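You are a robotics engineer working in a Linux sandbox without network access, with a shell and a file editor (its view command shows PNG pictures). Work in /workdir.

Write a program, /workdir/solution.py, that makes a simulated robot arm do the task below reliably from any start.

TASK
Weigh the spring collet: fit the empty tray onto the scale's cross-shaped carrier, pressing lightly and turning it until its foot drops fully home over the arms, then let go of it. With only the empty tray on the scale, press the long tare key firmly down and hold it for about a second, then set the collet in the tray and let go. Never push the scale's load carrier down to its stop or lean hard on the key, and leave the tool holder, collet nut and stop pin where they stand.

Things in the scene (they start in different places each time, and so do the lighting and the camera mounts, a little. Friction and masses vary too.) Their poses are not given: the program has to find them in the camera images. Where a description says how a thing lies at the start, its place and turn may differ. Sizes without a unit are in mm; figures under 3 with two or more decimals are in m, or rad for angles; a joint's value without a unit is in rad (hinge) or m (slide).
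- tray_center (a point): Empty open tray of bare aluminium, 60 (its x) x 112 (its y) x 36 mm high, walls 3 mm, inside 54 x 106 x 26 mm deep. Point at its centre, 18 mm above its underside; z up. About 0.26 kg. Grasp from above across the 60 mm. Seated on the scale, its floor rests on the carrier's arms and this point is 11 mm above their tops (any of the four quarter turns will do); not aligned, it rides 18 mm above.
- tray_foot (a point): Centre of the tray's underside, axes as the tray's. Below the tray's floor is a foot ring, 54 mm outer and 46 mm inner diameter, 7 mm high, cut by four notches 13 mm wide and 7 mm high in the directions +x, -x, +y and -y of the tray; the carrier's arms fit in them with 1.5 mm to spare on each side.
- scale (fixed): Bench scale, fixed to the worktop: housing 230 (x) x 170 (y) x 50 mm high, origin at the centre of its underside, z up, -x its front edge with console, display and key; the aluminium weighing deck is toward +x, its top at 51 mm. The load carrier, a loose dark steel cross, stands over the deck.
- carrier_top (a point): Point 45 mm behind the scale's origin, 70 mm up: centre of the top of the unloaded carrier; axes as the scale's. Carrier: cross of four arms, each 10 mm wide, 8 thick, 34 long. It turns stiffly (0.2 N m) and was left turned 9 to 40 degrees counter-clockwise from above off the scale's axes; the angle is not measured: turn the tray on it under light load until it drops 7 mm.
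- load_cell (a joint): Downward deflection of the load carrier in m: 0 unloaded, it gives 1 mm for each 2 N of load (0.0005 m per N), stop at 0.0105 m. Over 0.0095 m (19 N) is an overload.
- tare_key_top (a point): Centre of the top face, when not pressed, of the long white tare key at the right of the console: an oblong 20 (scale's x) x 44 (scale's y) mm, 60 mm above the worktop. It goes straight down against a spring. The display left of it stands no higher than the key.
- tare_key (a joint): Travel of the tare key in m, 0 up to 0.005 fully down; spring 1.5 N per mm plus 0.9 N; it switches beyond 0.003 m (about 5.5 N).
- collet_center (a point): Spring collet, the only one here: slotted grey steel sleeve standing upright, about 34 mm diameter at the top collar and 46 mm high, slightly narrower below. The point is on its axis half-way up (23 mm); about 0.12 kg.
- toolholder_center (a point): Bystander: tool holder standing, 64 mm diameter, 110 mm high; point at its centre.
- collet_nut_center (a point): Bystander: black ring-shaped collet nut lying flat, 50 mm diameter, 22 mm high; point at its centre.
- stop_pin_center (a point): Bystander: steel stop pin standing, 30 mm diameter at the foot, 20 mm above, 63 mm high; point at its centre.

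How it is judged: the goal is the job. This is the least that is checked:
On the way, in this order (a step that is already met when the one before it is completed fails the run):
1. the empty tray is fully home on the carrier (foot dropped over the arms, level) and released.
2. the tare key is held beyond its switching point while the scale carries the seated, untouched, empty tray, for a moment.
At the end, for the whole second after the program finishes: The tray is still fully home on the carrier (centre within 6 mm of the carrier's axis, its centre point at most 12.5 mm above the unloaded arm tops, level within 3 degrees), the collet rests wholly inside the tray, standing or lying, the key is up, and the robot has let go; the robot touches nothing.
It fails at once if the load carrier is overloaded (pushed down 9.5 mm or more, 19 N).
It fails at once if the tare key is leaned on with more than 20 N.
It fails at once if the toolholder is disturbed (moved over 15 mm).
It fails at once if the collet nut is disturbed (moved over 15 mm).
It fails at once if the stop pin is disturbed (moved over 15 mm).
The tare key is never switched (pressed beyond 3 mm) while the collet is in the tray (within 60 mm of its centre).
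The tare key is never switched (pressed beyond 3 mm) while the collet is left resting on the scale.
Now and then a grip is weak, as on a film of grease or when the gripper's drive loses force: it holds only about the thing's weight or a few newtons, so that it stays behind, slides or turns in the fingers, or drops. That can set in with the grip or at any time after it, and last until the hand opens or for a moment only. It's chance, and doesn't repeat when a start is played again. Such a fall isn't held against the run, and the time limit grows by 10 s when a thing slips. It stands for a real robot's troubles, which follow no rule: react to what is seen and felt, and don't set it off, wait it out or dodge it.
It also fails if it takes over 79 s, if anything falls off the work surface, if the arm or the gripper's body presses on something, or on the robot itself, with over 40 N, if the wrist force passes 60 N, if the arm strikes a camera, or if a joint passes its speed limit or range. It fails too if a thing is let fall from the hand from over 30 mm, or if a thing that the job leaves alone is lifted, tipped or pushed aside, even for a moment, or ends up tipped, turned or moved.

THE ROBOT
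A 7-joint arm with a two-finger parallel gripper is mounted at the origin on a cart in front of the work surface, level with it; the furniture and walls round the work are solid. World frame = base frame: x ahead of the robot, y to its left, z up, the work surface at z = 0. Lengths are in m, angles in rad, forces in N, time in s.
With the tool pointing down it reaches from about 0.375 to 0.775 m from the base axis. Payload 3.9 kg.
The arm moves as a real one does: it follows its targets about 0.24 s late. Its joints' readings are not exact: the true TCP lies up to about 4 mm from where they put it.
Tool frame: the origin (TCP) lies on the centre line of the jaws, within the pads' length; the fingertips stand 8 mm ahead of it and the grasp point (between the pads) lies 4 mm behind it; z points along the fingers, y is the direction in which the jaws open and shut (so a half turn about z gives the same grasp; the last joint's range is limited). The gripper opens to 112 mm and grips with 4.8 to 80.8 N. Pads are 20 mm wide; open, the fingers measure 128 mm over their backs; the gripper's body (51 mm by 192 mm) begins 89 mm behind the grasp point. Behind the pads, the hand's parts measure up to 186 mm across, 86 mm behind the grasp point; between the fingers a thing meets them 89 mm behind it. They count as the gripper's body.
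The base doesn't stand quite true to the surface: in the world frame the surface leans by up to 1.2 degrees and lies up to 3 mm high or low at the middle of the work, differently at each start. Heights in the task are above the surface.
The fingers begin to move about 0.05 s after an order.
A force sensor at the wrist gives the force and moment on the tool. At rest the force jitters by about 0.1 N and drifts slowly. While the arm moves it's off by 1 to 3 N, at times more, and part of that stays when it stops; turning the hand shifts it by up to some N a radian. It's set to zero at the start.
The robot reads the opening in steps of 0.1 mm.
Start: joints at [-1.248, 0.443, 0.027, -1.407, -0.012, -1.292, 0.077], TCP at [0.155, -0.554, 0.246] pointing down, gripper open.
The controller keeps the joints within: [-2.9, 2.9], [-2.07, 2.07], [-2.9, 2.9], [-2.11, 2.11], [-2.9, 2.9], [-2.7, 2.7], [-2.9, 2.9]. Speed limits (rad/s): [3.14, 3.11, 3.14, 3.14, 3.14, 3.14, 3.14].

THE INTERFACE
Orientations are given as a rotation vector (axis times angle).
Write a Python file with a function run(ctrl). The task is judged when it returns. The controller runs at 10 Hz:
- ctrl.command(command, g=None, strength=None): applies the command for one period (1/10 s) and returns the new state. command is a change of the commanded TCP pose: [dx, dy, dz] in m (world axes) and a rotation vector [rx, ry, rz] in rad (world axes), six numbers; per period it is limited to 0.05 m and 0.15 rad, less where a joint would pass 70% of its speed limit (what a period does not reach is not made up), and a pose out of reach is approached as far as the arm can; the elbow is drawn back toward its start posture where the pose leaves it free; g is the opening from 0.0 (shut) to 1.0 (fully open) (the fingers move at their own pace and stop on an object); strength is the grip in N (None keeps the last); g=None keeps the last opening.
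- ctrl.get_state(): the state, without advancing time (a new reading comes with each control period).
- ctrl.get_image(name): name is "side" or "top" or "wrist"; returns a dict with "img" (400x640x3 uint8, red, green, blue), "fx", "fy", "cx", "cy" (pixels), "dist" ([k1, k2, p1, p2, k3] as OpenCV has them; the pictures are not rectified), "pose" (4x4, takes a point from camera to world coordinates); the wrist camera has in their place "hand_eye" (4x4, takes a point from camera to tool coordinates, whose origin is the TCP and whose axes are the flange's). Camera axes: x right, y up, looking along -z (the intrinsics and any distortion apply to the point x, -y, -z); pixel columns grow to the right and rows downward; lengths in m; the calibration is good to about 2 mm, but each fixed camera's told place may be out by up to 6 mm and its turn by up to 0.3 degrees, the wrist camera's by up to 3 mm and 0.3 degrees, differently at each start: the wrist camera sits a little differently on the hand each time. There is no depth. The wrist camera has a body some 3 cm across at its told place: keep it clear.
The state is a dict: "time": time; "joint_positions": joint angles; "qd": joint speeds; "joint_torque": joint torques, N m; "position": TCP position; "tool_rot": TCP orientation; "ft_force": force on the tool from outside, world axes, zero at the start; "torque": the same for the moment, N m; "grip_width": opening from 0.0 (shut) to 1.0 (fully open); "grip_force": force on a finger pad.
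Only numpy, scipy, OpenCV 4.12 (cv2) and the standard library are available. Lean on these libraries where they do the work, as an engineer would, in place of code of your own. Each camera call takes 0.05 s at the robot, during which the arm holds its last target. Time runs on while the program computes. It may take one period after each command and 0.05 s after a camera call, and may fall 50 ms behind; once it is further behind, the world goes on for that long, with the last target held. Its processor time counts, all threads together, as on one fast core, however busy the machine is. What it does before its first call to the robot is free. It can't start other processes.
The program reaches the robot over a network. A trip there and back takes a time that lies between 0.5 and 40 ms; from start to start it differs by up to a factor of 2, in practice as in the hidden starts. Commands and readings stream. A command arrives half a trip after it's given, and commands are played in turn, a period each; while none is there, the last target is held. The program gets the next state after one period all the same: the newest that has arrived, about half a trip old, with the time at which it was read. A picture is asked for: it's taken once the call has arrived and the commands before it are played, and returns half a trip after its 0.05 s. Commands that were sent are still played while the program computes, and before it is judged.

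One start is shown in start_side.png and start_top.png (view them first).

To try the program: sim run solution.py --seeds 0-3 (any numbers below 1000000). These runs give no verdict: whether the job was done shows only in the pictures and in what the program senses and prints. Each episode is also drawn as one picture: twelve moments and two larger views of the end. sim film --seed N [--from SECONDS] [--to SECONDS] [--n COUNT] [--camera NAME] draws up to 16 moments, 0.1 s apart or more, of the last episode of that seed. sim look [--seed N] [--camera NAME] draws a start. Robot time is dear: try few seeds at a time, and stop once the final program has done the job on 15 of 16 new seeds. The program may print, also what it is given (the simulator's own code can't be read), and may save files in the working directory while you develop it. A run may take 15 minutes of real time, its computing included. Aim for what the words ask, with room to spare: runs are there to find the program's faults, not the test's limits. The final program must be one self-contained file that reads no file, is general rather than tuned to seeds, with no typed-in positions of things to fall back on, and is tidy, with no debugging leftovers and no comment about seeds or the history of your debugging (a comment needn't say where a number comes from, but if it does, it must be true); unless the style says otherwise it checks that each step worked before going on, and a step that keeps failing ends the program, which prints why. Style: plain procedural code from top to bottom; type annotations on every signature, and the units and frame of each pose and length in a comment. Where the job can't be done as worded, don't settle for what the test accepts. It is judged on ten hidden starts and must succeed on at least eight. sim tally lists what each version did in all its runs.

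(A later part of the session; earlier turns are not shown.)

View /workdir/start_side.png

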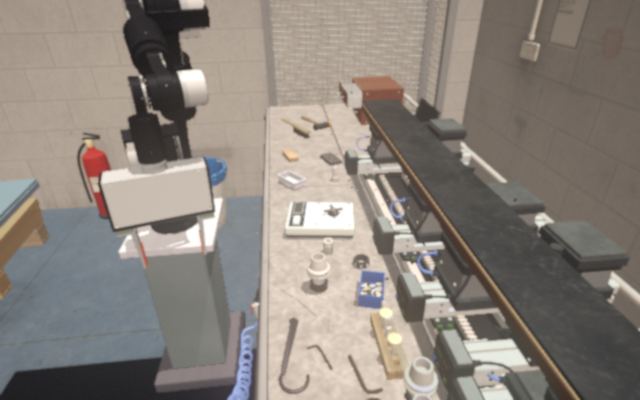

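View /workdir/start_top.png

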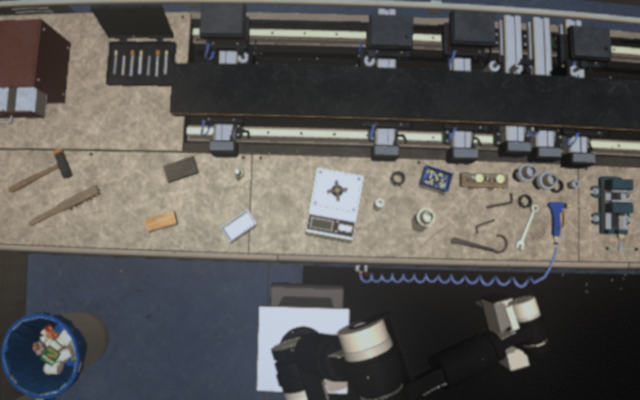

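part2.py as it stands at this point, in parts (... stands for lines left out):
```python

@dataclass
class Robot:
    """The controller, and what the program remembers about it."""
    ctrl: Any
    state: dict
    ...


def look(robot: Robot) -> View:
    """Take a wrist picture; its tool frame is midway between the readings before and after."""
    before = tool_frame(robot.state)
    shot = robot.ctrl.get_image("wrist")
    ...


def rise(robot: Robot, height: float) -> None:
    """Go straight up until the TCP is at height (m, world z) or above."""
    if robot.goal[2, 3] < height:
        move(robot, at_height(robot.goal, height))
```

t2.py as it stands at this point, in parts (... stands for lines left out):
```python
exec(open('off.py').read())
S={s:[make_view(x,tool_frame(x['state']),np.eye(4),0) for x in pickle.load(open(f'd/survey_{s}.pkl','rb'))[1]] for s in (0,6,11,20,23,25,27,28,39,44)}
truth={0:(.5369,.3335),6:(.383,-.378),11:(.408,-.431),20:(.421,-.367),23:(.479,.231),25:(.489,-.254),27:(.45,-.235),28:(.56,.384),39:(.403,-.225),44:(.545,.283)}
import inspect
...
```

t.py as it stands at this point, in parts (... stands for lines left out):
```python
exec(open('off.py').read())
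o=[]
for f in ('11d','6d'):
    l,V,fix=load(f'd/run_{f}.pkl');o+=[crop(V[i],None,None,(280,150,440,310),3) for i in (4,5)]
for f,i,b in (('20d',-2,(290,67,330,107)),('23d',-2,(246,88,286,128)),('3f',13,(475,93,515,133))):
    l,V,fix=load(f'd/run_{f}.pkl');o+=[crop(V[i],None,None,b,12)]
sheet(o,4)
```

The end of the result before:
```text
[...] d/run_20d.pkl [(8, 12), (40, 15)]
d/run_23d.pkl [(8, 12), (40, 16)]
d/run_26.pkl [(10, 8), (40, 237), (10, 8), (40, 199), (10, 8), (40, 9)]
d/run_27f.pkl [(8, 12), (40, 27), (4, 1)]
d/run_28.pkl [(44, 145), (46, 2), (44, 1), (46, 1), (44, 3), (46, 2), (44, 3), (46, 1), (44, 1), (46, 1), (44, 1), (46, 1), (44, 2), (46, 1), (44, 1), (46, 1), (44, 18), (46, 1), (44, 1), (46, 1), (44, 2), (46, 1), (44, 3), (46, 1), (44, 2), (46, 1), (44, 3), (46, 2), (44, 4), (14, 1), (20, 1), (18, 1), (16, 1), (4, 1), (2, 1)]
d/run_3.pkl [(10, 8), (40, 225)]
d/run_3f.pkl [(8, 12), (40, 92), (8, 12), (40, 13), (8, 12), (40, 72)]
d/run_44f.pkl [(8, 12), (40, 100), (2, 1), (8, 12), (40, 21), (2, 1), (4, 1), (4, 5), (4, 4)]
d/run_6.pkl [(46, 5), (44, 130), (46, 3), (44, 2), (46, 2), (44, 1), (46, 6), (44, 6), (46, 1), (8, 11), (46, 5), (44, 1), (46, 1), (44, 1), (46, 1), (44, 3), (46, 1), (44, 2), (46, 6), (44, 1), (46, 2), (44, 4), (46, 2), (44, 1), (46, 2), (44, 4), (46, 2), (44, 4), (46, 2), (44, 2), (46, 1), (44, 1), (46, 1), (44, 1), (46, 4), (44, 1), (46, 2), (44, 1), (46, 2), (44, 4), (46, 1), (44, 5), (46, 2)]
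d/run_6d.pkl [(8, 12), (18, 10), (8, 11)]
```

```bash
cd /workdir; cat > src.py <<'E'
"""Weigh the spring collet: seat the tray on the scale, tare, and set the collet in the tray.

Everything is found with the wrist camera, by fitting edge models to its pictures. The carrier,
the key and the tray's floor are met by feel, with the wrist force sensor.

Lengths are in m, angles in rad, forces in N and times in s.
A "frame" is a 4 x 4 transform; a "pose" is the same as [x, y, z, roll, pitch, yaw].
An "edge model" is an N x 2 x 3 array of short segments in a thing's own frame, each with its
brighter side on its left as seen from above.
The "yaw" of the hand is the heading of the tool's x axis in the world, fingers pointing down.
"""
from dataclasses import dataclass
from typing import Any, NamedTuple, Optional, Sequence

import cv2
import numpy as np
from scipy.optimize import least_squares
from scipy.spatial.transform import Rotation

# The hand.
FULL_OPENING = 0.112                # m
FINGERTIP = 0.008                   # m, tool z of the fingertips
HAND_ROW = 286                      # px; the hand hides the wrist picture below this row
GRIP, SOFT_GRIP = 40.0, 8.0         # N
JAW_PLAYS = (0.015, 0.009)          # m, by which the jaws open wider than a thing: usual, tight

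# The arm.
PERIOD = 0.1                        # s
FAST, CARRY, SLOW = 0.42, 0.28, 0.08    # m/s
TURN_SPEED = 1.3                    # rad/s
REACH = 0.775                       # m from the base axis
TRAVEL_HEIGHT = 0.150               # m, world z of the TCP; the fingers clear the tool holder
SURVEY_X, SURVEY_Z = 0.465, 0.425   # m, world; from here the camera sees the bench's whole depth
SURVEY_YS = (-0.28, 0.02, 0.32)     # m, world; and from these the length that is within reach
MAX_LEAD = 0.0035                   # m, of the command over the hand while it feels for contact

# Sizes of the things (m); heights are above the work surface.
CONSOLE_TOP, KEY_TOP, CARRIER_TOP = 0.051, 0.060, 0.070
TRAY_LENGTH, TRAY_WIDTH, TRAY_HEIGHT, TRAY_DEPTH = 0.112, 0.060, 0.036, 0.026
FOOT_HEIGHT = 0.007
COLLET_WIDTH, COLLET_HEIGHT = 0.031, 0.046      # the width is that of its top face
HOLDER_HEIGHT, NUT_HEIGHT, PIN_HEIGHT = 0.110, 0.022, 0.063

# Places on the scale (m, scale's axes, from the centre of the console's black panel).
CARRIER_AT = np.array([0.1235, 0.0, CARRIER_TOP - CONSOLE_TOP])
KEY_AT = np.array([0.0, -0.050, KEY_TOP - CONSOLE_TOP])
HOUSING_AT = np.array([0.079, 0.0, 0.0])

# Seen less true place of the held tray, of which the camera sees only one end (m, tray's axes).
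HELD_TRAY_ERROR = np.array([0.001, 0.0003, 0.0])

CARRIER_RATE, KEY_RATE = 2000.0, 1500.0     # N/m
TURNING_LOAD = 4.5                  # N on the carrier while the tray is turned
COLLET_LOAD = 2.5                   # N on the tray's floor when the collet is set down
KEY_LOAD = 9.6                      # N; the key reaches its stop at 8.4 N

ATTEMPTS = 4


class JobError(Exception):
    """A step of the job cannot be done."""


# ------------------------------------------------------------------------- frames and poses

def frame_of(pose: np.ndarray) -> np.ndarray:
    """Frame of a pose (m, rad)."""
    frame = np.eye(4)
    frame[:3, :3] = Rotation.from_euler("xyz", pose[3:]).as_matrix()
    frame[:3, 3] = pose[:3]
    return frame


def pose_of(frame: np.ndarray) -> np.ndarray:
    """Pose (m, rad) of a frame."""
    return np.r_[frame[:3, 3], Rotation.from_matrix(frame[:3, :3]).as_euler("xyz")]


def level_pose(point: Sequence[float], yaw: float = 0.0) -> np.ndarray:
    """Level pose at a point (m), turned by yaw (rad)."""
    return np.array([*point, 0.0, 0.0, yaw])


def hand_frame(point: Sequence[float], yaw: float) -> np.ndarray:
    """Tool frame with the TCP at a point (m), the fingers down and the hand at yaw (rad)."""
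    return frame_of(np.array([*point, np.pi, 0.0, yaw]))


def apply(matrix: np.ndarray, points: np.ndarray) -> np.ndarray:
    """Points (m) taken through a frame or a 3 x 4 camera matrix."""
    return points @ matrix[:3, :3].T + matrix[:3, 3]


def shifted(frame: np.ndarray, shift: Sequence[float]) -> np.ndarray:
    """A frame (world) moved by shift (m, world axes)."""
    moved = frame.copy()
    moved[:3, 3] += shift
    return moved


def at_height(frame: np.ndarray, height: float) -> np.ndarray:
    """A frame (world) moved up or down to height (m, world z)."""
    return shifted(frame, (0, 0, height - frame[2, 3]))


def difference(start: np.ndarray, end: np.ndarray) -> np.ndarray:
    """Shift (m) and rotation vector (rad) from one frame to another, in their parent's axes."""
    return np.r_[end[:3, 3] - start[:3, 3],
                 Rotation.from_matrix(end[:3, :3] @ start[:3, :3].T).as_rotvec()]


def between(start: np.ndarray, end: np.ndarray, share: float) -> np.ndarray:
    """The frame (world) a share of the way from one frame to another."""
    change = share * difference(start, end)
    frame = shifted(start, change[:3])
    frame[:3, :3] = Rotation.from_rotvec(change[3:]).as_matrix() @ start[:3, :3]
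    return frame


def nearest_turn(yaw: float, period: float, wanted: float) -> float:
    """Of the angles yaw + k * period (rad), the one nearest to wanted."""
    return yaw + period * round((wanted - yaw) / period)


# ------------------------------------------------------------------------------ edge models

def polyline(corners: Sequence[Sequence[float]], spacing: float = 0.003) -> np.ndarray:
    """Edge model along the corners (m, thing's frame), in segments of about spacing (m)."""
    points = np.array(corners, float)
    pieces = []
    for start, end in zip(points[:-1], points[1:]):
        cuts = np.linspace(start, end, max(2, round(np.linalg.norm(end - start) / spacing) + 1))
        pieces.append(np.stack([cuts[:-1], cuts[1:]], axis=1))
    return np.concatenate(pieces)


def oblong(size_x: float, size_y: float, centre: Sequence[float] = (0, 0, 0)) -> np.ndarray:
    """Edge model of a bright rectangle (m, thing's frame)."""
    signs = np.array([[1, 1, 0], [-1, 1, 0], [-1, -1, 0], [1, -1, 0], [1, 1, 0]])
    return polyline(signs * [size_x / 2, size_y / 2, 0] + centre)


def disc(diameter: float, z: float = 0.0) -> np.ndarray:
    """Edge model of a bright disc round the z axis (m, thing's frame)."""
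    angles = np.linspace(0, 2 * np.pi, round(diameter * 1200) + 1)
    return polyline(np.c_[np.cos(angles), np.sin(angles), 0 * angles] * diameter / 2 + [0, 0, z])


def dark(model: np.ndarray) -> np.ndarray:
    """The same edges with their bright and dark sides swapped."""
    return model[:, ::-1]


def footprint(model: np.ndarray, pose: np.ndarray) -> np.ndarray:
    """Outline (m, world x and y) of a one-loop edge model at a pose (world)."""
    return apply(frame_of(pose), model[:, 0])[:, :2]


def inside(outline: np.ndarray, point: np.ndarray) -> bool:
    """Whether a point lies within an outline (both m, world x and y)."""
    return cv2.pointPolygonTest(outline.astype(np.float32), tuple(point), False) > 0


# The things as the camera sees them (m). A thing's origin is the centre of its top face, but the
# scale's is on its console and the lying collet's on its axis. The tray's x is along its length.
SCALE = np.concatenate([dark(oblong(0.052, 0.160)), oblong(0.020, 0.044, KEY_AT)])
CARRIER_ARM = dark(polyline([[0.020, -0.005, 0], [0.0338, -0.005, 0], [0.0338, 0.005, 0],
                             [0.020, 0.005, 0]], 0.0015))
CARRIER = np.concatenate([apply(frame_of(level_pose((0, 0, 0), k * np.pi / 2)), CARRIER_ARM)
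                          for k in range(4)])
CARRIER_DOT = disc(0.008)
TRAY = np.concatenate([oblong(0.113, 0.0606), dark(oblong(0.105, 0.0526))])
STANDING_COLLET = np.concatenate([disc(COLLET_WIDTH), dark(disc(0.016))])
LYING_COLLET = polyline([[0.023, -0.015, 0], [0.023, 0.015, 0], [-0.023, 0.0115, 0],
                         [-0.023, -0.0115, 0], [0.023, -0.015, 0]], 0.002)
HOLDER = np.concatenate([disc(0.038), dark(disc(0.030)), disc(0.0635, -0.037)])
NUT = np.concatenate([dark(disc(0.049)), disc(0.031)[::3]])
PIN = np.concatenate([disc(0.020), disc(0.030, -0.045)[::2]])

# The red pads with the jaws fully open, as the camera sees them (m, tool frame).
PADS = np.concatenate([polyline(corners, 0.0015) for corners in (
    [[0.002, 0.0602, -0.0424], [0.0081, 0.0602, -0.0424], [0.0081, 0.0602, 0.0078]],
    [[0.0081, 0.056, 0.0082], [-0.0081, 0.056, 0.0082]],
    [[0.0081, -0.0602, 0.0078], [0.0081, -0.0602, -0.0425], [0.002, -0.0602, -0.0425]],
    [[-0.0081, -0.056, 0.0017], [0.0081, -0.056, 0.0017]])])

# Yaws (rad) at which to try a model.
NO_TURN = np.zeros(1)
HALF_TURN = np.radians(np.arange(-90, 90, 4))
FULL_TURN = np.radians(np.arange(-180, 180, 10))


class Posture(NamedTuple):
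    """A way in which the collet can rest."""
    model: np.ndarray
    height: float                   # m, of the model's origin above what it rests on
    grip_at: Sequence[float]        # m, model's frame; where the TCP goes
    yaws: np.ndarray                # rad


STANDING = Posture(STANDING_COLLET, COLLET_HEIGHT, (0, 0, -0.015), NO_TURN)
LYING = Posture(LYING_COLLET, 0.015, (0.005, 0, 0.002), FULL_TURN)


# ----------------------------------------------------------------------------------- vision

class View(NamedTuple):
    """An undistorted wrist picture."""
    rgb: np.ndarray
    level: np.ndarray               # the channel in which edges are sought
    slope: np.ndarray               # its relative gradient, per pixel
    clear: np.ndarray               # 1 where the hand does not hide the scene
    matrix: np.ndarray              # 3 x 4, from a point (m, world) to its pixel
    eye: np.ndarray                 # the camera's position (m, world)
    tool: np.ndarray                # the tool frame (m, world)
    reversed_worth: float = 0.0     # how much an edge counts whose bright side is the wrong one


def pixels(matrix: np.ndarray, points: np.ndarray) -> np.ndarray:
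    """Pixel coordinates of points (m, world) under a camera matrix."""
    image_points = apply(matrix, points)
    return image_points[..., :2] / image_points[..., 2:]


def sample(image: np.ndarray, where: np.ndarray) -> np.ndarray:
    """An image's values at a 2-D array of pixel coordinates; zero outside the picture."""
    return cv2.remap(image, where.astype(np.float32), None, cv2.INTER_LINEAR)


def slope_of(level: np.ndarray) -> np.ndarray:
    """Relative gradient of an image, per pixel: much the same in light and in shade."""
    logarithm = cv2.log(level + 15)
    return cv2.merge([cv2.Sobel(logarithm, -1, 1, 0), cv2.Sobel(logarithm, -1, 0, 1)]) / 8


def blank_out(view: View, points: np.ndarray) -> None:
    """Make a view blind where it shows the convex hull of the points (m, world)."""
    outline = cv2.convexHull(np.round(pixels(view.matrix, points)).astype(np.int32))
    cv2.fillConvexPoly(view.clear, outline, 0)


def make_view(shot: dict, tool: np.ndarray, mount_fix: np.ndarray, opening: float) -> View:
    """View of a wrist picture taken at a tool frame (world) with the jaws at opening (m).

    mount_fix (m, tool frame) takes the camera from its told place to its true one.
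    """
    intrinsics = np.array([[shot["fx"], 0, shot["cx"]], [0, shot["fy"], shot["cy"]], [0, 0, 1]])
    rgb = cv2.undistort(shot["img"], intrinsics, np.array(shot["dist"])).astype(np.float32)
    level = cv2.GaussianBlur(cv2.cvtColor(rgb, cv2.COLOR_RGB2GRAY), (0, 0), 0.6)
    camera = tool @ mount_fix @ shot["hand_eye"]
    matrix = intrinsics @ np.diag([1, -1, -1]) @ np.linalg.inv(camera)[:3]
    view = View(rgb, level, slope_of(level), np.zeros_like(level), matrix, camera[:3, 3], tool)
    view.clear[3:HAND_ROW, 3:-3] = 1
    # A finger's profile (m): outward from its pad, and tool z.
    profile = ((-0.001, 0.010), (0.010, 0.010), (0.020, -0.030), (0.020, -0.080), (-0.001, -0.080))
    for side in (-1, 1):
        finger = [[x, side * (opening / 2 + y), z] for x in (-0.012, 0.012) for y, z in profile]
        blank_out(view, apply(tool, np.array(finger)))
    return view


def by_redness(view: View) -> View:
    """The view with edges sought in colour: the pads and the carrier's dot show bright."""
    red, _, blue = cv2.split(cv2.GaussianBlur(view.rgb, (0, 0), 0.6))
    level = np.maximum(255 * (red - blue) / (red + blue + 20), 0) + 40
    return view._replace(level=level, slope=slope_of(level))


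def edges_in_picture(view: View, edges: np.ndarray) -> tuple[np.ndarray, np.ndarray]:
    """Middles (px) of edges (m, world) in a view, and unit normals to their bright sides."""
    ends = pixels(view.matrix, edges)
    along = ends[:, 1] - ends[:, 0]
    return ends.mean(axis=1), along[:, ::-1] * [1, -1] / np.linalg.norm(along, axis=1)[:, None]


def seek_edges(view: View, edges: np.ndarray,
               span: int) -> tuple[np.ndarray, np.ndarray, np.ndarray]:
    """Seek each edge (m, world) up to span pixels to either side of where it should be.

    Gives where it was found (px), its normal, and a weight that is 0 if it was not found.
    """
    middles, normals = edges_in_picture(view, edges)
    steps = np.arange(-2 * span - 1, 2 * span + 2) / 2
    across = middles[:, None] + steps[:, None] * normals[:, None]
    levels = sample(view.level, across)
    rises = (levels[:, 2:] - levels[:, :-2]) / (levels.mean(axis=1, keepdims=True) + 15)
    rises = np.maximum(rises, -view.reversed_worth ** 3 * rises)
    peak = rises[:, 1:-1].argmax(axis=1) + 1
    before, top, after = (rises[np.arange(len(peak)), peak + k] for k in (-1, 0, 1))
    found = (top > 0.025) & (top >= before) & (top >= after)
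    found &= sample(view.clear, across).min(axis=1) > 0.99
    offset = steps[peak + 1] + found * (after - before) / (8 * top - 4 * (before + after) + 1e-9)
    return middles + offset[:, None] * normals, normals, found * np.minimum(top / 0.08, 1)


def support(views: Sequence[View], model: np.ndarray, pose: np.ndarray) -> float:
    """How well the views bear out a model at a pose (world): 1 if all its edges show clearly."""
    edges = apply(frame_of(pose), model)
    total, count = 0.0, 0
    for view in views:
        middles, normals = edges_in_picture(view, edges)
        across = middles[:, None] + np.array([-0.7, 0, 0.7])[:, None] * normals[:, None]
        slope = sample(view.slope, across)
        cosine = (slope * normals[:, None]).sum(axis=2) / np.sqrt((slope ** 2).sum(axis=2) + 0.015 ** 2)
        worth = cosine ** 6 * np.where(cosine > 0, 1, view.reversed_worth)
        in_sight = sample(view.clear, across).min(axis=1) > 0.99
        total += worth[in_sight].max(axis=1).sum()
        count += in_sight.sum()
    return total / max(count, len(model) / 2)


def fit(views: Sequence[View], model: np.ndarray, guess: np.ndarray, doubt: Sequence[float],
        spans: Sequence[int]) -> np.ndarray:
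    """Pose (world) that lays a model on the views' edges, sought over each span (px) in turn.

    doubt (m, rad) is the uncertainty of each number of the guessed pose; 0 keeps it fixed.
    """
    freedom = np.diag(doubt)[np.array(doubt) > 0]
    change = np.zeros(len(freedom))

    def misfit(trial: np.ndarray, matches: list) -> np.ndarray:
        points = apply(frame_of(guess + trial @ freedom), model.mean(axis=1))
        gaps = np.concatenate([weights * ((pixels(view.matrix, points) - found) * normals).sum(axis=1)
                               for view, (found, normals, weights) in zip(views, matches)])
        return np.r_[gaps / np.sqrt(np.hypot(1, gaps / 0.4)), trial]    # stray edges count less

    for span in spans:
        edges = apply(frame_of(guess + change @ freedom), model)
        matches = [seek_edges(view, edges, span) for view in views]
        change = least_squares(misfit, change, ftol=1e-3, args=(matches,)).x
    return guess + change @ freedom


def refit(view: View, model: np.ndarray, guesses: Sequence[np.ndarray],
          doubt: Sequence[float]) -> tuple[np.ndarray, float]:
    """Pose (world) and support of a model seen from close by, near one of the guessed poses.

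    Shadows and a bright background can reverse edges, so in the end those count too. The first
    guess is preferred. doubt (m, rad) is the uncertainty of each guess.
    """
    lenient = [view._replace(reversed_worth=0.8)]
    starts = [guesses[0]] + [fit([view], model, guess, doubt, (8, 5, 3)) for guess in guesses]
    poses = [fit(lenient, model, start, doubt, (2, 2)) for start in starts]
    qualities = [support(lenient, model, pose) for pose in poses]
    best = 0 if qualities[0] > max(qualities) - 0.03 else int(np.argmax(qualities))
    return poses[best], qualities[best]


def match_peaks(view: View, model: np.ndarray, centre: np.ndarray, half_size: Sequence[float],
                yaws: np.ndarray, cell: float) -> list[np.ndarray]:
    """Level poses (world), best first, at which a model's top edges match a view.

    They are sought at the yaws (rad) on a level grid of cells (m) that reaches half_size (m,
    world x and y) to either side of centre (m, world).
    """
    top = model[np.abs(model[:, 0, 2]) < 1e-6]
    rim = int(np.linalg.norm(top, axis=2).max() / cell) + 2
    cells = np.round(np.array(half_size) / cell).astype(int)
    corner = centre[:2] - (cells + rim) * cell
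    plane = view.matrix @ [[cell, 0, corner[0]], [0, cell, corner[1]], [0, 0, centre[2]], [0, 0, 1]]
    level, clear = (cv2.warpPerspective(image, plane, 2 * (cells + rim) + 1,
                                        flags=cv2.INTER_LINEAR | cv2.WARP_INVERSE_MAP)
                    for image in (view.level, view.clear))
    slope = slope_of(cv2.GaussianBlur(level, (0, 0), 0.6))
    slope *= (cv2.erode(clear, None) / (np.linalg.norm(slope, axis=2) + 0.05))[..., None]
    scores = []
    for yaw in yaws:
        turned = apply(frame_of(level_pose((0, 0, 0), yaw)), top)[..., :2]
        column, row = np.round(turned.mean(axis=1) / cell + rim).astype(int).T
        template = np.zeros((2 * rim + 1, 2 * rim + 1, 2), np.float32)
        np.add.at(template, (row, column), (turned[:, 1] - turned[:, 0])[:, ::-1] * [-1, 1])
        scores.append(cv2.matchTemplate(slope, template, cv2.TM_CCORR))
    best, best_yaw = np.max(scores, axis=0), yaws[np.argmax(scores, axis=0)]
    rows, columns = np.nonzero(best == cv2.dilate(best, np.ones((7, 7))))
    return [level_pose(centre + [*(np.array([columns[i], rows[i]]) - cells) * cell, 0],
                       best_yaw[rows[i], columns[i]])
            for i in np.argsort(-best[rows, columns])[:25]]


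def find(views: Sequence[View], model: np.ndarray, height: float, yaws: np.ndarray,
         taken: Sequence[np.ndarray], earlier: Sequence[View] = ()) -> tuple[np.ndarray, float]:
    """Best level pose (world), and its support, of a model at about height (m, world z).

    It cannot be within the taken outlines (m, world x and y), and support that it has in the
    earlier views as well does not count.
    """
    def merit(pose: np.ndarray, seen_in: Sequence[View]) -> float:
        return support(seen_in, model, pose) - (support(earlier, model, pose) if earlier else 0)

    starts = []
    for view in views:
        below = np.array([view.eye[0] - 0.04, view.eye[1], height])
        peaks = [peak for peak in match_peaks(view, model, below, (0.16, 0.34), yaws, 0.002)
                 if np.hypot(*peak[:2]) < REACH and not any(inside(other, peak[:2]) for other in taken)]
        for peak in sorted(peaks, key=lambda pose: -merit(pose, [view]))[:5]:
            sight = np.r_[(view.eye - peak[:3]) / (view.eye[2] - height), 0, 0, 0]
            starts.append(max(((merit(peak + rise * sight, views) - 5 * abs(rise), peak + rise * sight)
                               for rise in np.linspace(-0.012, 0.012, 9)), key=lambda start: start[0]))
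    doubt = (0.01, 0.01, 0.002, 0, 0, 0.1 * (len(yaws) > 1))
    poses = [fit(views, model, pose, doubt, (3, 2))
             for _, pose in sorted(starts, key=lambda start: -start[0])[:3]]
    return max(((pose, merit(pose, views)) for pose in poses), key=lambda found: found[1],
               default=(np.zeros(6), 0.0))


# ----------------------------------------------------------------------------------- motion

@dataclass
class Robot:
    """The controller, and what the program remembers about it."""
    ctrl: Any
    state: dict
    sent: np.ndarray                # the tool frame as last commanded (m, world)
    goal: np.ndarray                # the tool frame that is wanted (m, world)
    trim: np.ndarray                # added to the goal so that the readings meet it (m, world axes)
    mount_fix: np.ndarray           # from the camera's told place to its true one (m, tool frame)
    strength: float = GRIP          # N


def tool_frame(state: dict) -> np.ndarray:
    """The tool frame (m, world) as the robot reads it."""
    frame = shifted(np.eye(4), state["position"])
    frame[:3, :3] = Rotation.from_rotvec(state["tool_rot"]).as_matrix()
    return frame


def opening_of(robot: Robot) -> float:
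    """The gap between the pads (m)."""
    return robot.state["grip_width"] * FULL_OPENING


def holding(robot: Robot, width: float) -> bool:
    """Whether the jaws stand at about a thing's width (m)."""
    return abs(opening_of(robot) - width) < 0.005


def step(robot: Robot, goal: np.ndarray, opening: Optional[float] = None) -> None:
    """Command a tool frame (m, world), and a jaw opening (m), for one period."""
    target = shifted(goal, robot.trim)
    robot.state = robot.ctrl.command(difference(robot.sent, target),
                                     None if opening is None else opening / FULL_OPENING,
                                     robot.strength)
    robot.sent, robot.goal = target, goal


def path_to(robot: Robot, goal: np.ndarray, speed: float) -> list[np.ndarray]:
    """Tool frames (m, world), one per period, on a smooth straight way to goal at speed (m/s)."""
    change = difference(robot.goal, goal)
    duration = max(np.linalg.norm(change[:3]) / speed, np.linalg.norm(change[3:]) / TURN_SPEED)
    pace = np.convolve(np.ones(int(duration / PERIOD) + 1), [1, 2, 2, 1])
    return [between(robot.goal, goal, share) for share in np.cumsum(pace) / pace.sum()]


def move(robot: Robot, goal: np.ndarray, speed: float = FAST, opening: Optional[float] = None) -> None:
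    """Go straight to a tool frame (m, world) at speed (m/s), setting the jaws' opening (m)."""
    for frame in path_to(robot, goal, speed):
        step(robot, frame, opening)


def rise(robot: Robot, height: float) -> None:
    """Go straight up until the TCP is at height (m, world z) or above."""
    if robot.goal[2, 3] < height:
        move(robot, at_height(robot.goal, height))


def settle(robot: Robot, tolerance: float) -> None:
    """Wait, for 1.5 s at most, until the TCP rests within tolerance (m) of its goal."""
    for count in range(15):
        before = robot.state["position"]
        step(robot, robot.goal)
        error = robot.goal[:3, 3] - robot.state["position"]
        drift = np.linalg.norm(robot.state["position"] - before)
        if drift < 0.0004 and np.linalg.norm(error) < 0.0015:
            robot.trim = robot.trim + 0.1 * error
        if count >= 3 and np.linalg.norm(error) < tolerance and drift < tolerance / 3:
            return


def set_jaws(robot: Robot, opening: float) -> None:
    """Move the jaws toward an opening (m) and wait until they stop."""
    for count in range(15):
        before = opening_of(robot)
        step(robot, robot.goal, opening)
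        if count >= 2 and abs(opening_of(robot) - before) < 0.0005:
            return


def look(robot: Robot) -> View:
    """Take a wrist picture; its tool frame is midway between the readings before and after."""
    before = tool_frame(robot.state)
    shot = robot.ctrl.get_image("wrist")
    step(robot, robot.goal)
    return make_view(shot, between(before, tool_frame(robot.state), 0.5), robot.mount_fix,
                     opening_of(robot))


def look_from(robot: Robot, frame: np.ndarray, opening: float, tolerance: float = 0.003) -> View:
    """Go to a tool frame (m, world), jaws at opening (m), settle within tolerance (m) and look."""
    move(robot, frame, opening=opening)
    settle(robot, tolerance)
    return look(robot)


def lower(robot: Robot, goal: np.ndarray, speed: float, limit: float) -> bool:
    """Go down to a tool frame (m, world) at speed (m/s); stop, with False, at limit (N)."""
    unloaded = robot.state["ft_force"]
    for frame in path_to(robot, goal, speed) + 4 * [goal]:
        step(robot, frame)
        if np.linalg.norm(robot.state["ft_force"] - unloaded) > limit:
            step(robot, at_height(frame, robot.state["position"][2] + 0.003))
            return False
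    return True


def rest_force(robot: Robot) -> np.ndarray:
    """The mean wrist force (N, world axes) over a moment of standing still."""
    forces = [robot.state["ft_force"]]
    for _ in range(2):
        step(robot, robot.goal)
        forces.append(robot.state["ft_force"])
    return np.mean(forces, axis=0)


def lean(robot: Robot, unloaded: np.ndarray, load: float, rate: float) -> float:
    """One period of pressing down with load (N) on a spring of rate (N/m); gives the load felt.

    The hand is sent to the height at which the spring should bear the load. unloaded is the
    wrist force (N, world axes) out of contact.
    """
    felt = robot.state["ft_force"][2] - unloaded[2]
    lead = np.clip((felt - load) / rate, -MAX_LEAD, MAX_LEAD) if felt > 0.7 else -MAX_LEAD
    step(robot, at_height(robot.goal, robot.state["position"][2] + lead))
    return felt


def touch_down(robot: Robot, unloaded: np.ndarray, load: float, floor: float) -> Optional[float]:
    """Press down until the carrier bears load (N), with the TCP no lower than floor (m, world z).

    Gives the TCP's height (m, world z) at which the carrier would just be touched, or None.
    """
    touching = []
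    for _ in range(60):
        height = robot.state["position"][2]
        if height < floor:
            break
        felt = lean(robot, unloaded, load, CARRIER_RATE)
        touching = touching + [height + felt / CARRIER_RATE] if felt > 0.55 * load else []
        if len(touching) == 3:
            return float(np.mean(touching))
    return None


# -------------------------------------------------------------------------------- the scene

@dataclass
class Scene:
    """Where the things were last seen: the poses (m, rad, world) of their edge models."""
    scale: np.ndarray
    carrier: np.ndarray
    tray: np.ndarray
    collet: np.ndarray
    holder: np.ndarray
    posture: Posture                            # the collet's
    obstacles: list[tuple[np.ndarray, float]]   # outline (m, world x and y) and top (m, world z)
    bystanders: list[np.ndarray]                # outlines (m, world x and y)
    background: list[View]                      # earlier views, blind to the tray and the collet


def calibrate_mount(robot: Robot) -> None:
    """Correct the wrist camera's told place by where it sees the open pads."""
    view = by_redness(look(robot))
    view.clear[:] = 1
    seen = fit([view], PADS, pose_of(view.tool), (0.005, 0.005, 0.005, 0, 0, 0.01), (10, 5, 2))
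    if support([view], PADS, seen) < 0.6:
        raise JobError("the wrist camera does not see the finger pads")
    robot.mount_fix = np.linalg.inv(frame_of(seen)) @ view.tool


def survey(robot: Robot, stations: Sequence[float]) -> list[View]:
    """Look down on the bench from high up at each station (m, world y)."""
    rise(robot, TRAVEL_HEIGHT)
    return [look_from(robot, hand_frame((SURVEY_X, y, SURVEY_Z), 0), 0, 0.005) for y in stations]


def survey_nearby(robot: Robot) -> list[View]:
    """Two views of the stretch of bench that the hand is over."""
    return survey(robot, robot.goal[1, 3] + np.array([-0.1, 0.1]))


def locate_carrier(views: Sequence[View], guess: np.ndarray) -> tuple[np.ndarray, float]:
    """Pose (world) and support of the carrier near a guess: place by its dot, yaw by its arms."""
    coloured = [by_redness(view) for view in views]
    pose = fit(coloured, CARRIER_DOT, guess, (0.01, 0.01, 0.001, 0, 0, 0), (8, 4, 2))
    turns = [level_pose(pose[:3], guess[5] + turn) for turn in np.radians(np.arange(-44, 46, 2))]
    pose = max(turns, key=lambda turned: support(views, CARRIER, turned))
    pose = fit(views, CARRIER, pose, (0.003, 0.003, 0.003, 0, 0, 0.1), (3, 2))
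    pose = fit(coloured, CARRIER_DOT, pose, (0.01, 0.01, 0, 0, 0, 0), (3, 2))
    return pose, min(support(views, CARRIER, pose), support(coloured, CARRIER_DOT, pose))


def read_scene(views: list[View]) -> Scene:
    """Find everything on the bench in the survey's views."""
    taken = []

    def must_find(name: str, model: np.ndarray, height: float, yaws: np.ndarray,
                  outline: np.ndarray) -> np.ndarray:
        pose, quality = find(views, model, height, yaws, taken)
        print(name, pose, round(quality, 2))  #DBG
        if quality < 0.4:
            raise JobError(f"the {name} was not found")
        taken.append(footprint(outline, pose))
        return pose

    housing = oblong(0.230, 0.170, HOUSING_AT)
    scale = must_find("scale", SCALE, CONSOLE_TOP, np.radians(np.arange(-27, 28, 3)), housing)
    tray = must_find("tray", TRAY, TRAY_HEIGHT, HALF_TURN, oblong(TRAY_LENGTH, TRAY_WIDTH))
    holder = must_find("tool holder", HOLDER, HOLDER_HEIGHT, NO_TURN, disc(0.064))
    nut = must_find("collet nut", NUT, NUT_HEIGHT, NO_TURN, disc(0.050))
    collet = must_find("collet", STANDING_COLLET, COLLET_HEIGHT, NO_TURN, disc(0.034))
    pin = must_find("stop pin", PIN, PIN_HEIGHT, NO_TURN, disc(0.030))
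    carrier, _ = locate_carrier(views, level_pose(apply(frame_of(scale), CARRIER_AT),
                                                  scale[5] + np.radians(25)))
    # Each obstacle's outline, its thing's pose, and its top above that pose (m).
    solids = ((housing, scale, 0), (oblong(0.052, 0.160), scale, KEY_AT[2]), (disc(0.068), carrier, 0),
              (disc(0.046), holder, 0), (disc(0.064), holder, -0.037), (disc(0.050), nut, 0),
              (disc(0.020), pin, 0), (disc(0.030), pin, -0.045))
    for view in views:
        blank_out(view, apply(frame_of(tray), 1.1 * TRAY[:, 0]))
        blank_out(view, apply(frame_of(collet), 1.5 * STANDING_COLLET[:, 0]))
    return Scene(scale, carrier, tray, collet, holder, STANDING,
                 [(footprint(outline, pose), pose[2] + top) for outline, pose, top in solids],
                 [footprint(disc(size), pose) for size, pose in ((0.07, holder), (0.06, nut), (0.05, pin))],
                 views)


# ----------------------------------------------------------------------- taking and carrying

class Grasp(NamedTuple):
    """How a thing is to be gripped."""
    frame: np.ndarray               # the tool frame (m, world)
    width: float                    # m, of the thing between the pads
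    opening: float                  # m, of the jaws on their way down


def clearance(scene: Scene, grasp: Grasp) -> float:
    """The least gap (m) between the open hand at a grasp and the obstacles; negative if none."""
    # Fingertips, backs of the fingers, body: half sizes in tool x and y, height above the TCP (m).
    parts = np.array([[0.011, grasp.opening / 2 + 0.008, -FINGERTIP],
                      [0.012, grasp.opening / 2 + 0.017, 0.025], [0.026, 0.096, 0.090]])
    gaps = []
    for outline, top in scene.obstacles:
        beyond = np.abs((outline - grasp.frame[:2, 3]) @ grasp.frame[:2, :2])[:, None] - parts[:, :2]
        sideways = -1.0 if inside(outline, grasp.frame[:2, 3]) else beyond.max(axis=2).min(axis=0)
        gaps.append(np.maximum(sideways, grasp.frame[2, 3] + parts[:, 2] - top).min())
    return min(gaps)


def best_grasp(scene: Scene, options: Sequence[tuple[np.ndarray, float]], width: float) -> Grasp:
    """The roomiest grasp of a thing of width (m).

    Each option is a tool frame (m, world) and its drawback, counted as lost clearance (m).
    """
    grasps = [(Grasp(frame, width, width + play), drawback - 0.6 * play)
              for frame, drawback in options for play in JAW_PLAYS]
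    return max(grasps, key=lambda option: min(clearance(scene, option[0]), 0.012) - option[1])[0]


def look_down_on(robot: Robot, point: np.ndarray, yaw: float, opening: float) -> View:
    """Look at a point (m, world) from above it, hand at yaw (rad) and jaws at opening (m)."""
    return look_from(robot, hand_frame((*point[:2], max(TRAVEL_HEIGHT, point[2] + 0.09)), yaw), opening)


def in_hand(view: View, model: np.ndarray, expected: np.ndarray) -> tuple[np.ndarray, float]:
    """Frame (m, tool frame) and support of the held thing, which may have slid from the expected."""
    guess = pose_of(view.tool @ expected)
    slid = guess - [0, 0, 0.012, 0, 0, 0]
    pose, quality = refit(view, model, [guess, slid], (0.003, 0.003, 0.01, 0, 0, 0.01))
    if model is TRAY:               # long enough for a tip about the jaws' axis to show
        tips = [guess + [0, 0, 0, 0, pitch, 0] for pitch in (0, -0.2, 0.2)]
        tipped, tipped_quality = refit(view, model, tips, (0.01, 0.01, 0.01, 0, 0.1, 0.01))
        if tipped_quality > quality + 0.08:
            pose, quality = tipped, tipped_quality
    print('  in hand', pose_of(np.diag([1, -1, -1, 1]) @ np.linalg.inv(view.tool) @ frame_of(pose)), round(quality, 2))  #DBG
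    return np.linalg.inv(view.tool) @ frame_of(pose), quality


def let_go(robot: Robot, grasp: Grasp) -> None:
    """Open the jaws as wide as they were for a grasp, and go straight up."""
    set_jaws(robot, grasp.opening)
    robot.strength = GRIP
    rise(robot, max(TRAVEL_HEIGHT, robot.goal[2, 3] + 0.05))


def put_back(robot: Robot, grasp: Grasp) -> None:
    """From straight above a grasp, set the thing down again where it was gripped."""
    if robot.goal[2, 3] > grasp.frame[2, 3] + 0.04:
        move(robot, shifted(grasp.frame, (0, 0, 0.04)), CARRY)
    robot.strength = SOFT_GRIP      # so that a thing that has slid or turned gives way
    lower(robot, grasp.frame, SLOW / 2, 12.0)
    let_go(robot, grasp)


def take(robot: Robot, scene: Scene, model: np.ndarray, pose: np.ndarray,
         grasp: Grasp) -> Optional[np.ndarray]:
    """From above, grip the thing at a pose (world), lift it a little and check that it came.

    Gives the thing's frame (m, tool frame), or None if it has been left where it was.
    """
    print('  clearance', round(clearance(scene, grasp), 4), grasp.opening)  #DBG
    if clearance(scene, grasp) < -0.002:
        raise JobError("there is no room for the fingers round the thing to be picked up")
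    move(robot, at_height(grasp.frame, robot.goal[2, 3]), opening=grasp.opening)
    move(robot, shifted(grasp.frame, (0, 0, 0.035)), CARRY)
    if not lower(robot, grasp.frame, SLOW, 8.0):
        print("The fingers met something on the way down.")
        rise(robot, TRAVEL_HEIGHT)
        return None
    robot.strength = SOFT_GRIP      # a firm grip would wedge it against the leaning surface
    set_jaws(robot, 0)
    expected = np.linalg.inv(tool_frame(robot.state)) @ frame_of(pose)
    expected[1, 3] = 0              # the jaws centre it
    print('  gripped', robot.state['time'], opening_of(robot), pose_of(np.diag([1, -1, -1, 1]) @ expected))  #DBG
    if not holding(robot, grasp.width):
        print("The jaws did not close on the thing's width.")
        let_go(robot, grasp)
        return None
    move(robot, shifted(grasp.frame, (0, 0, 0.016)), SLOW)
    settle(robot, 0.008)
    robot.strength = GRIP
    step(robot, robot.goal)
    held, quality = in_hand(look(robot), model, expected)
    slip = difference(expected, held)
    if (quality < 0.22 or slip[2] > 0.009 or abs(slip[4]) > 0.1 or not holding(robot, grasp.width)
            or robot.state["grip_force"] < 0.7 * GRIP):
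        print("The grip is weak, or the thing did not come up squarely with the hand.")
        print('  gf', robot.state["grip_force"])  #DBG
        put_back(robot, grasp)
        return None
    return held


def carry(robot: Robot, scene: Scene, goal: np.ndarray, width: float, hang: float) -> bool:
    """Carry a thing up, across and down to a tool frame (m, world); False if it is lost.

    The thing is width (m) wide and hangs hang (m) below the TCP. It goes across no higher than it
    must, but above the tool holder if that stands near the way.
    """
    height = max(goal[2, 3], robot.goal[2, 3])
    way = np.linspace(robot.goal[:2, 3], goal[:2, 3], 50)
    if np.linalg.norm(way - scene.holder[:2], axis=1).min() < 0.060 + width:
        height = max(height, scene.holder[2] + hang + 0.020)
    for corner in (at_height(robot.goal, height), at_height(goal, height), goal):
        if not np.allclose(corner, robot.goal):
            for frame in path_to(robot, corner, CARRY):
                step(robot, frame)
                if not holding(robot, width):
                    return False
    return True


# --------------------------------------------------------------------------------- the tray

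def see_tray(robot: Robot, scene: Scene) -> bool:
    """Measure the tray from close above where it was last seen; False if it is not there."""
    wanted = (np.arctan2(scene.tray[1], scene.tray[0]) + scene.carrier[5]) / 2
    yaw = nearest_turn(scene.tray[5], np.pi, wanted)
    guess = pose_of(frame_of(scene.tray) @ frame_of(level_pose((0, 0, 0), yaw - scene.tray[5])))
    view = look_down_on(robot, guess[:3], yaw, TRAY_WIDTH + JAW_PLAYS[0])
    tray, quality = refit(view, TRAY, [guess], (0.01, 0.01, 0.01, 0, 0, 0.1))
    print('close tray', robot.state['time'], tray, round(quality, 2))  #DBG
    scene.tray = tray
    return quality > 0.45


def find_tray_again(robot: Robot, scene: Scene) -> None:
    """Find the fallen tray, on the bench or the scale; it may lie a little tipped."""
    views = survey_nearby(robot)
    doubt = (0.01, 0.01, 0.01, 0.2, 0.2, 0.1)
    poses = []
    for height in (TRAY_HEIGHT, KEY_TOP + TRAY_HEIGHT):
        level, _ = find(views, TRAY, height, HALF_TURN, scene.bystanders, scene.background)
        poses += [fit(views, TRAY, level, doubt, spans) for spans in ((2, 2), (6, 5, 4, 3, 2))]
    merits = [support(views, TRAY, pose) - support(scene.background, TRAY, pose) for pose in poses]
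    tray = poses[int(np.argmax(merits))]
    print('  tray again', tray, np.round(merits, 2))  #DBG
    if max(merits) < 0.35 or np.hypot(*tray[3:5]) > 0.35:
        raise JobError("the fallen tray was not found standing on its foot")
    scene.tray = tray if np.hypot(*tray[3:5]) > 0.06 else level_pose(tray[:3], tray[5])


def tray_grasp(scene: Scene) -> Grasp:
    """Grasp across the tray's width: deep and central if there is room for that."""
    options = [(frame_of(scene.tray) @ hand_frame((along, 0, FINGERTIP - depth), 0),
                0.2 * (abs(along) - depth))
               for along in (0, -0.006, 0.006, -0.012, 0.012) for depth in (0.022, 0.016)]
    return best_grasp(scene, options, TRAY_WIDTH)


def tray_over(carrier: np.ndarray, held: np.ndarray, shift: Sequence[float], turn: float) -> np.ndarray:
    """Tool frame (m, world) that holds the tray level over the carrier's pose (world).

    The tray's foot is then shift (m, carrier's axes) from the carrier's top, and turned by turn
    (rad) against its arms. held is the tray's frame (m, tool frame).
    """
    rim = level_pose(HELD_TRAY_ERROR + shift + (0, 0, TRAY_HEIGHT), turn)
    return frame_of(carrier) @ frame_of(rim) @ np.linalg.inv(held)


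def turn_home(robot: Robot, carrier: np.ndarray, held: np.ndarray) -> bool:
    """Press the tray lightly on the carrier and turn it; True if it is felt to drop fully home.

    carrier is the carrier's pose (world) and held the tray's frame (m, tool frame).
    """
    # One mark per period: shift along the carrier's x and y (m), and turn (rad). The tray is turned
    # onto the arms' seen angle; if it does not drop there, it is eased round in a widening spiral.
    marks = [(0, 0, turn) for turn in np.r_[np.linspace(-0.19, 0, 12), 0, 0]]
    marks += [(radius * np.cos(angle), radius * np.sin(angle), 0.02 * np.sin(0.7 * angle))
              for radius, angle in np.linspace((0.001, 0), (0.003, 5 * np.pi), 45)]
    move(robot, tray_over(carrier, held, (0, 0, 0.014), marks[0][2]), CARRY)
    move(robot, tray_over(carrier, held, (0, 0, 0.006), marks[0][2]))
    settle(robot, 0.0015)
    if not holding(robot, TRAY_WIDTH):
        return False
    unloaded = rest_force(robot)
    riding = touching = touch_down(robot, unloaded, TURNING_LOAD, robot.goal[2, 3] - 0.016)
    print('  riding', robot.state['time'], riding, tray_over(carrier, held, (0, 0, 0), 0)[2, 3])  #DBG
    for x, y, turn in marks:
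        if touching is None:
            break
        step(robot, at_height(tray_over(carrier, held, (x, y, 0), turn),
                              touching - TURNING_LOAD / CARRIER_RATE))
        felt = robot.state["ft_force"] - unloaded
        if np.hypot(*felt[:2]) > 15:
            break
        if felt[2] < 0.25 * TURNING_LOAD:
            touching = touch_down(robot, unloaded, TURNING_LOAD, riding - FOOT_HEIGHT - 0.006)
            print('  drop', robot.state['time'], round(x * 1000, 1), round(y * 1000, 1), round(np.degrees(turn), 1), touching and riding - touching)  #DBG
            if touching is not None and riding - touching > FOOT_HEIGHT - 0.0012:
                return True
    return False


def place_tray(robot: Robot, scene: Scene, grasp: Grasp, held: np.ndarray) -> bool:
    """Bring the tray, whose frame is held (m, tool frame), home and let go; False if it is not.

    The hand stops short of the carrier first, to see the carrier and the tray in one picture.
    """
    beside = tray_over(scene.carrier, held, (-0.090, 0, 0.018), 0)
    if not carry(robot, scene, beside, TRAY_WIDTH, held[2, 3] + TRAY_HEIGHT):
        return False
    settle(robot, 0.0012)
    view = look(robot)
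    now_held, held_quality = in_hand(view, TRAY, held)
    carrier, quality = locate_carrier([view], scene.carrier)
    print('  carrier', robot.state['time'], carrier, round(quality, 2), carrier - scene.carrier)  #DBG
    if not holding(robot, TRAY_WIDTH):
        return False
    if held_quality < 0.3 or abs(difference(held, now_held)[4]) > 0.3 or quality < 0.4:
        print("The tray has slipped too far in the fingers, or the carrier is not to be seen.")
        if carry(robot, scene, at_height(grasp.frame, beside[2, 3] + 0.03), TRAY_WIDTH, 0.07):
            put_back(robot, grasp)
        return False
    scene.carrier = carrier
    home = turn_home(robot, carrier, now_held)
    if holding(robot, TRAY_WIDTH):
        let_go(robot, grasp)
        scene.tray = carrier + [0, 0, TRAY_HEIGHT - FOOT_HEIGHT * home, 0, 0, 0]
    return home


def look_at_scale(robot: Robot, scene: Scene) -> View:
    """Look at the tray on the carrier and the console together, and refine the scale's pose."""
    above = apply(frame_of(scene.scale), np.array([0.040, 0, 0.175]))
    view = look_from(robot, hand_frame(above, scene.scale[5]), 0)
    scene.scale = fit([view], SCALE, scene.scale, (0.01, 0.01, 0.005, 0, 0, 0.05), (6, 3, 2))
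    return view


def tray_stayed(view: View, scene: Scene) -> bool:
    """Whether a view shows the released tray still centred on the carrier and in line with it."""
    tray, quality = refit(view, TRAY, [scene.tray], (0.01, 0.01, 0.001, 0, 0, 0.1))
    error = tray - scene.tray
    print('  home?', error, round(quality, 2))  #DBG
    return quality > 0.3 and np.hypot(*error[:2]) < 0.005 and abs(error[5]) < 0.1


def seat_tray(robot: Robot, scene: Scene) -> None:
    """Step 1: the empty tray fully home on the carrier, and released."""
    for _ in range(ATTEMPTS):
        if not see_tray(robot, scene):
            print("The tray is not where it was last seen.")
            find_tray_again(robot, scene)
            continue
        grasp = tray_grasp(scene)
        held = take(robot, scene, TRAY, scene.tray, grasp)
        if held is None:
            continue
        if place_tray(robot, scene, grasp, held):
            view = look_at_scale(robot, scene)
            if tray_stayed(view, scene):
                scene.background.append(view)
                scene.obstacles.append((footprint(oblong(TRAY_LENGTH, TRAY_WIDTH), scene.tray),
                                        scene.tray[2]))
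                return
        elif opening_of(robot) < TRAY_WIDTH:
            print("The tray fell from the fingers.")
            find_tray_again(robot, scene)
            continue
        print("The tray is not home.")
    raise JobError("the tray could not be brought home on the carrier")


# ---------------------------------------------------------------------------------- the key

def press_key(robot: Robot, key: np.ndarray, yaw: float) -> bool:
    """Hold the key, its top at a point (m, world), down with the shut fingers at yaw (rad).

    True if both its force and its travel showed it well past its switching point for long enough.
    The arm's lag makes the hold last about half a second longer than is counted here.
    """
    hover = hand_frame(key + [0, 0, FINGERTIP + 0.007], yaw)
    move(robot, shifted(hover, (0, 0, 0.06)), opening=0)
    move(robot, hover, 2 * SLOW)
    settle(robot, 0.001)
    unloaded = rest_force(robot)
    touched, periods_down = None, 0
    for _ in range(60):
        height = robot.state["position"][2]
        felt = lean(robot, unloaded, KEY_LOAD, 1.25 * KEY_RATE)     # short, to meet the stop slowly
        if touched is None and felt > 1.2:
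            touched = height + (felt - 0.9) / KEY_RATE
        periods_down = periods_down + 1 if felt > 6.8 and touched - height > 0.0036 else 0
        if periods_down >= 9 or felt > 13 or height < hover[2, 3] - 0.019:
            break
    print('  key', robot.state['time'], touched, touched and touched - height, felt, periods_down, key[2] + FINGERTIP)  #DBG
    step(robot, hover)
    rise(robot, TRAVEL_HEIGHT)
    return periods_down >= 5


def tare(robot: Robot, scene: Scene) -> None:
    """Step 2: the tare key held down with only the empty tray on the scale."""
    for _ in range(ATTEMPTS):
        if press_key(robot, apply(frame_of(scene.scale), KEY_AT), scene.scale[5]):
            return
        print("The key was not felt to stay down.")
        look_at_scale(robot, scene)
    raise JobError("the tare key could not be held down")


# ------------------------------------------------------------------------------- the collet

def collet_grasp(scene: Scene, wanted_yaw: float) -> Grasp:
    """Grasp across the collet's axis, with the hand near wanted_yaw (rad) if there is room."""
    point = apply(frame_of(scene.collet), np.array(scene.posture.grip_at))
    yaws = np.radians(np.arange(-90, 91, 10))
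    if scene.posture is LYING:
        yaws = [nearest_turn(scene.collet[5], np.pi, np.arctan2(point[1], point[0]) / 2)]
    return best_grasp(scene, [(hand_frame(point, yaw), 0.002 * abs(yaw - wanted_yaw)) for yaw in yaws],
                      COLLET_WIDTH)


def see_collet(robot: Robot, scene: Scene, yaw: float) -> bool:
    """Measure the collet from close above, hand at yaw (rad); False if it is not there."""
    view = look_down_on(robot, scene.collet[:3], yaw, COLLET_WIDTH + JAW_PLAYS[0])
    model, lying = scene.posture.model, scene.posture is LYING
    peaks = match_peaks(view, model, scene.collet[:3], (0.015, 0.015), scene.collet[5:], 0.001)
    collet, quality = refit(view, model, [peaks[0], scene.collet],
                            (0.01, 0.01, 0.001 if lying else 0.004, 0, 0, 0.1 * lying))
    print('close collet', robot.state['time'], collet, round(quality, 2), collet - scene.collet)  #DBG
    scene.collet = collet if lying else level_pose(collet[:3], yaw)
    return quality > 0.35


def find_collet_again(robot: Robot, scene: Scene) -> None:
    """Find the fallen collet, standing or lying, on the bench or the scale."""
    views = survey_nearby(robot)
    taken = scene.bystanders + [footprint(oblong(TRAY_LENGTH, TRAY_WIDTH), scene.tray)]
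    found = [(*find(views, posture.model, ground + posture.height, posture.yaws, taken, scene.background),
              posture) for posture in (STANDING, LYING) for ground in (0, CONSOLE_TOP)]
    print('  collet again', [(p, round(q, 2)) for p, q, _ in found])  #DBG
    scene.collet, quality, scene.posture = max(found, key=lambda candidate: candidate[1])
    if quality < 0.35:
        raise JobError("the fallen collet was not found")


def place_collet(robot: Robot, scene: Scene, grasp: Grasp, held: np.ndarray, yaw: float) -> None:
    """Set the collet, whose frame is held (m, tool frame), down in the tray with the hand at yaw.

    It ends early, with the jaws shut, if the collet is lost on the way.
    """
    floor = scene.tray[2] - TRAY_DEPTH
    centred = hand_frame(scene.tray[:3], yaw) @ shifted(np.eye(4), (-held[0, 3], 0, 0))
    hang = held[2, 3] + scene.posture.height
    if not carry(robot, scene, at_height(centred, scene.tray[2] + 0.020 + hang), COLLET_WIDTH, hang):
        return
    settle(robot, 0.004)
    now_held, quality = in_hand(look(robot), scene.posture.model, held)
    if not holding(robot, COLLET_WIDTH):
        return
    hang += max(now_held[2, 3] - held[2, 3], 0) if quality > 0.22 else 0.015
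    move(robot, at_height(centred, floor + hang + 0.007), SLOW)
    settle(robot, 0.002)
    touched = touch_down(robot, rest_force(robot), COLLET_LOAD, floor + FINGERTIP + 0.002)
    print('  collet down', robot.state['time'], touched, floor + hang)  #DBG
    if touched is None:
        print("The collet was not felt to meet the tray's floor.")
    let_go(robot, grasp)


def collet_is_in_tray(robot: Robot, scene: Scene, yaw: float) -> bool:
    """Look into the tray, hand at yaw (rad): does the collet stand or lie wholly within it?"""
    rise(robot, TRAVEL_HEIGHT)
    view = look_from(robot, hand_frame(scene.tray[:3] + [0, 0, 0.11], yaw), FULL_OPENING)
    for posture, needed in ((STANDING, 0.45), (LYING, 0.5)):
        centre = scene.tray[:3] + [0, 0, posture.height - TRAY_DEPTH]
        peaks = match_peaks(view, posture.model, centre, (0.04, 0.04), posture.yaws, 0.001)
        for guess in [level_pose(centre, yaw)] + peaks[:3]:
            pose, quality = refit(view, posture.model, [guess],
                                  (0.01, 0.01, 0.002, 0, 0, 0.1 * (posture is LYING)))
            outline = apply(np.linalg.inv(frame_of(scene.tray)) @ frame_of(pose), posture.model[:, 0])
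            print('  in tray?', posture is LYING, outline.mean(axis=0), round(quality, 2))  #DBG
            if quality > needed and np.all(np.abs(outline[:, :2]) < (TRAY_LENGTH / 2, TRAY_WIDTH / 2)):
                return True
    return False


def load_collet(robot: Robot, scene: Scene) -> None:
    """Step 3: the collet in the tray, and released."""
    yaw = nearest_turn(scene.tray[5] + np.pi / 2, np.pi, 0)     # jaws along the tray's length
    for _ in range(ATTEMPTS):
        if not see_collet(robot, scene, pose_of(collet_grasp(scene, yaw / 2).frame)[5]):
            print("The collet is not where it was last seen.")
            find_collet_again(robot, scene)
            continue
        grasp = collet_grasp(scene, pose_of(robot.goal)[5])
        held = take(robot, scene, scene.posture.model, scene.collet, grasp)
        if held is None:
            continue
        place_collet(robot, scene, grasp, held, yaw)
        near_tray = np.linalg.norm(robot.goal[:2, 3] - scene.tray[:2]) < 0.12
        if near_tray and collet_is_in_tray(robot, scene, yaw):
            return
        print("The collet is not in the tray.")
        find_collet_again(robot, scene)
    raise JobError("the collet could not be set in the tray")


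# ---------------------------------------------------------------------------------- the job

def run(ctrl: Any) -> None:
    """Do the job; if a step keeps failing, say why and stop."""
    cv2.setNumThreads(1)
    state = ctrl.get_state()
    robot = Robot(ctrl, state, tool_frame(state), tool_frame(state), np.zeros(3), np.eye(4))
    try:
        calibrate_mount(robot)
        scene = read_scene(survey(robot, SURVEY_YS))
        seat_tray(robot, scene)
        tare(robot, scene)
        load_collet(robot, scene)
        print("Done: the collet is in the tray on the tared scale.")
    except JobError as error:
        print(f"Stopped: {error}.")
E
sed -i 's/cat part1.py part2.py part3.py/cat src.py/' go.sh
sed -i "1s/.*/exec(open('src.py').read());carried=apply;pose_of_frame=pose_of/" off.py
cat > t.py <<'E'
exec(open('off.py').read())
import io,contextlib,glob
def scene_of(V):
    b=io.StringIO()
    with contextlib.redirect_stdout(b): sc=read_scene(V)
    return sc,[l.split()[-1] for l in b.getvalue().splitlines()]
cp=lambda V:[v._replace(clear=v.clear.copy()) for v in V]
sets={f'sv{s}':[make_view(x,tool_frame(x['state']),np.eye(4),0) for x in pickle.load(open(f'd/survey_{s}.pkl','rb'))[1]] for s in (0,6,11,20,23,25,27,28,39,44)}
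for f in ('3','26','11','20','28','6','15f','27f','44f','23d'): sets[f]=load(f'd/run_{f}.pkl')[1][1:4]
for n,V in sets.items():
    t=time.process_time();sc,q=scene_of(cp(V));t=time.process_time()-t
    hs=sc.obstacles[0][0];tk=[hs,footprint(oblong(.112,.06),sc.tray)]+sc.bystanders[:2]
    c2=find(V,STANDING_COLLET,.046,NO_TURN,tk+[footprint(disc(.05),sc.collet)]);t2=find(V,TRAY,.036,HALF_TURN,tk[:2])
    print(n,round(t,2),q,sc.tray[:2],sc.collet[:2],sc.bystanders[2].mean(0),'runner-up collet',c2[0][:3],round(c2[1],2),'tray',round(t2[1],2))
E
python3 t.py
cat > t3.py <<'E'
exec(open('t.py').read().split('sets=')[0])
for f,idx,what in (('3f',None,'c'),('20d',(-2,-1),'c'),('23d',(-2,-1),'c'),('11d',(-2,-1),'c'),('6d',(-2,-1),'c'),('15f',None,'t')):
    l,V,fix=load(f'd/run_{f}.pkl');sc,_=scene_of(V[1:4])
    W=[V[i] for i in idx] if idx else [v for v in V[4:] if v.eye[2]>.55][:2]
    survey_nearby=lambda r:W
    if f=='3f': sc.tray=sc.carrier+[0,0,.029,0,0,0]
    t=time.process_time()
    try: (find_collet_again if what=='c' else find_tray_again)(None,sc)
    except JobError as e: print(e)
    print(f,round(time.process_time()-t,2))
E
python3 t3.py
```

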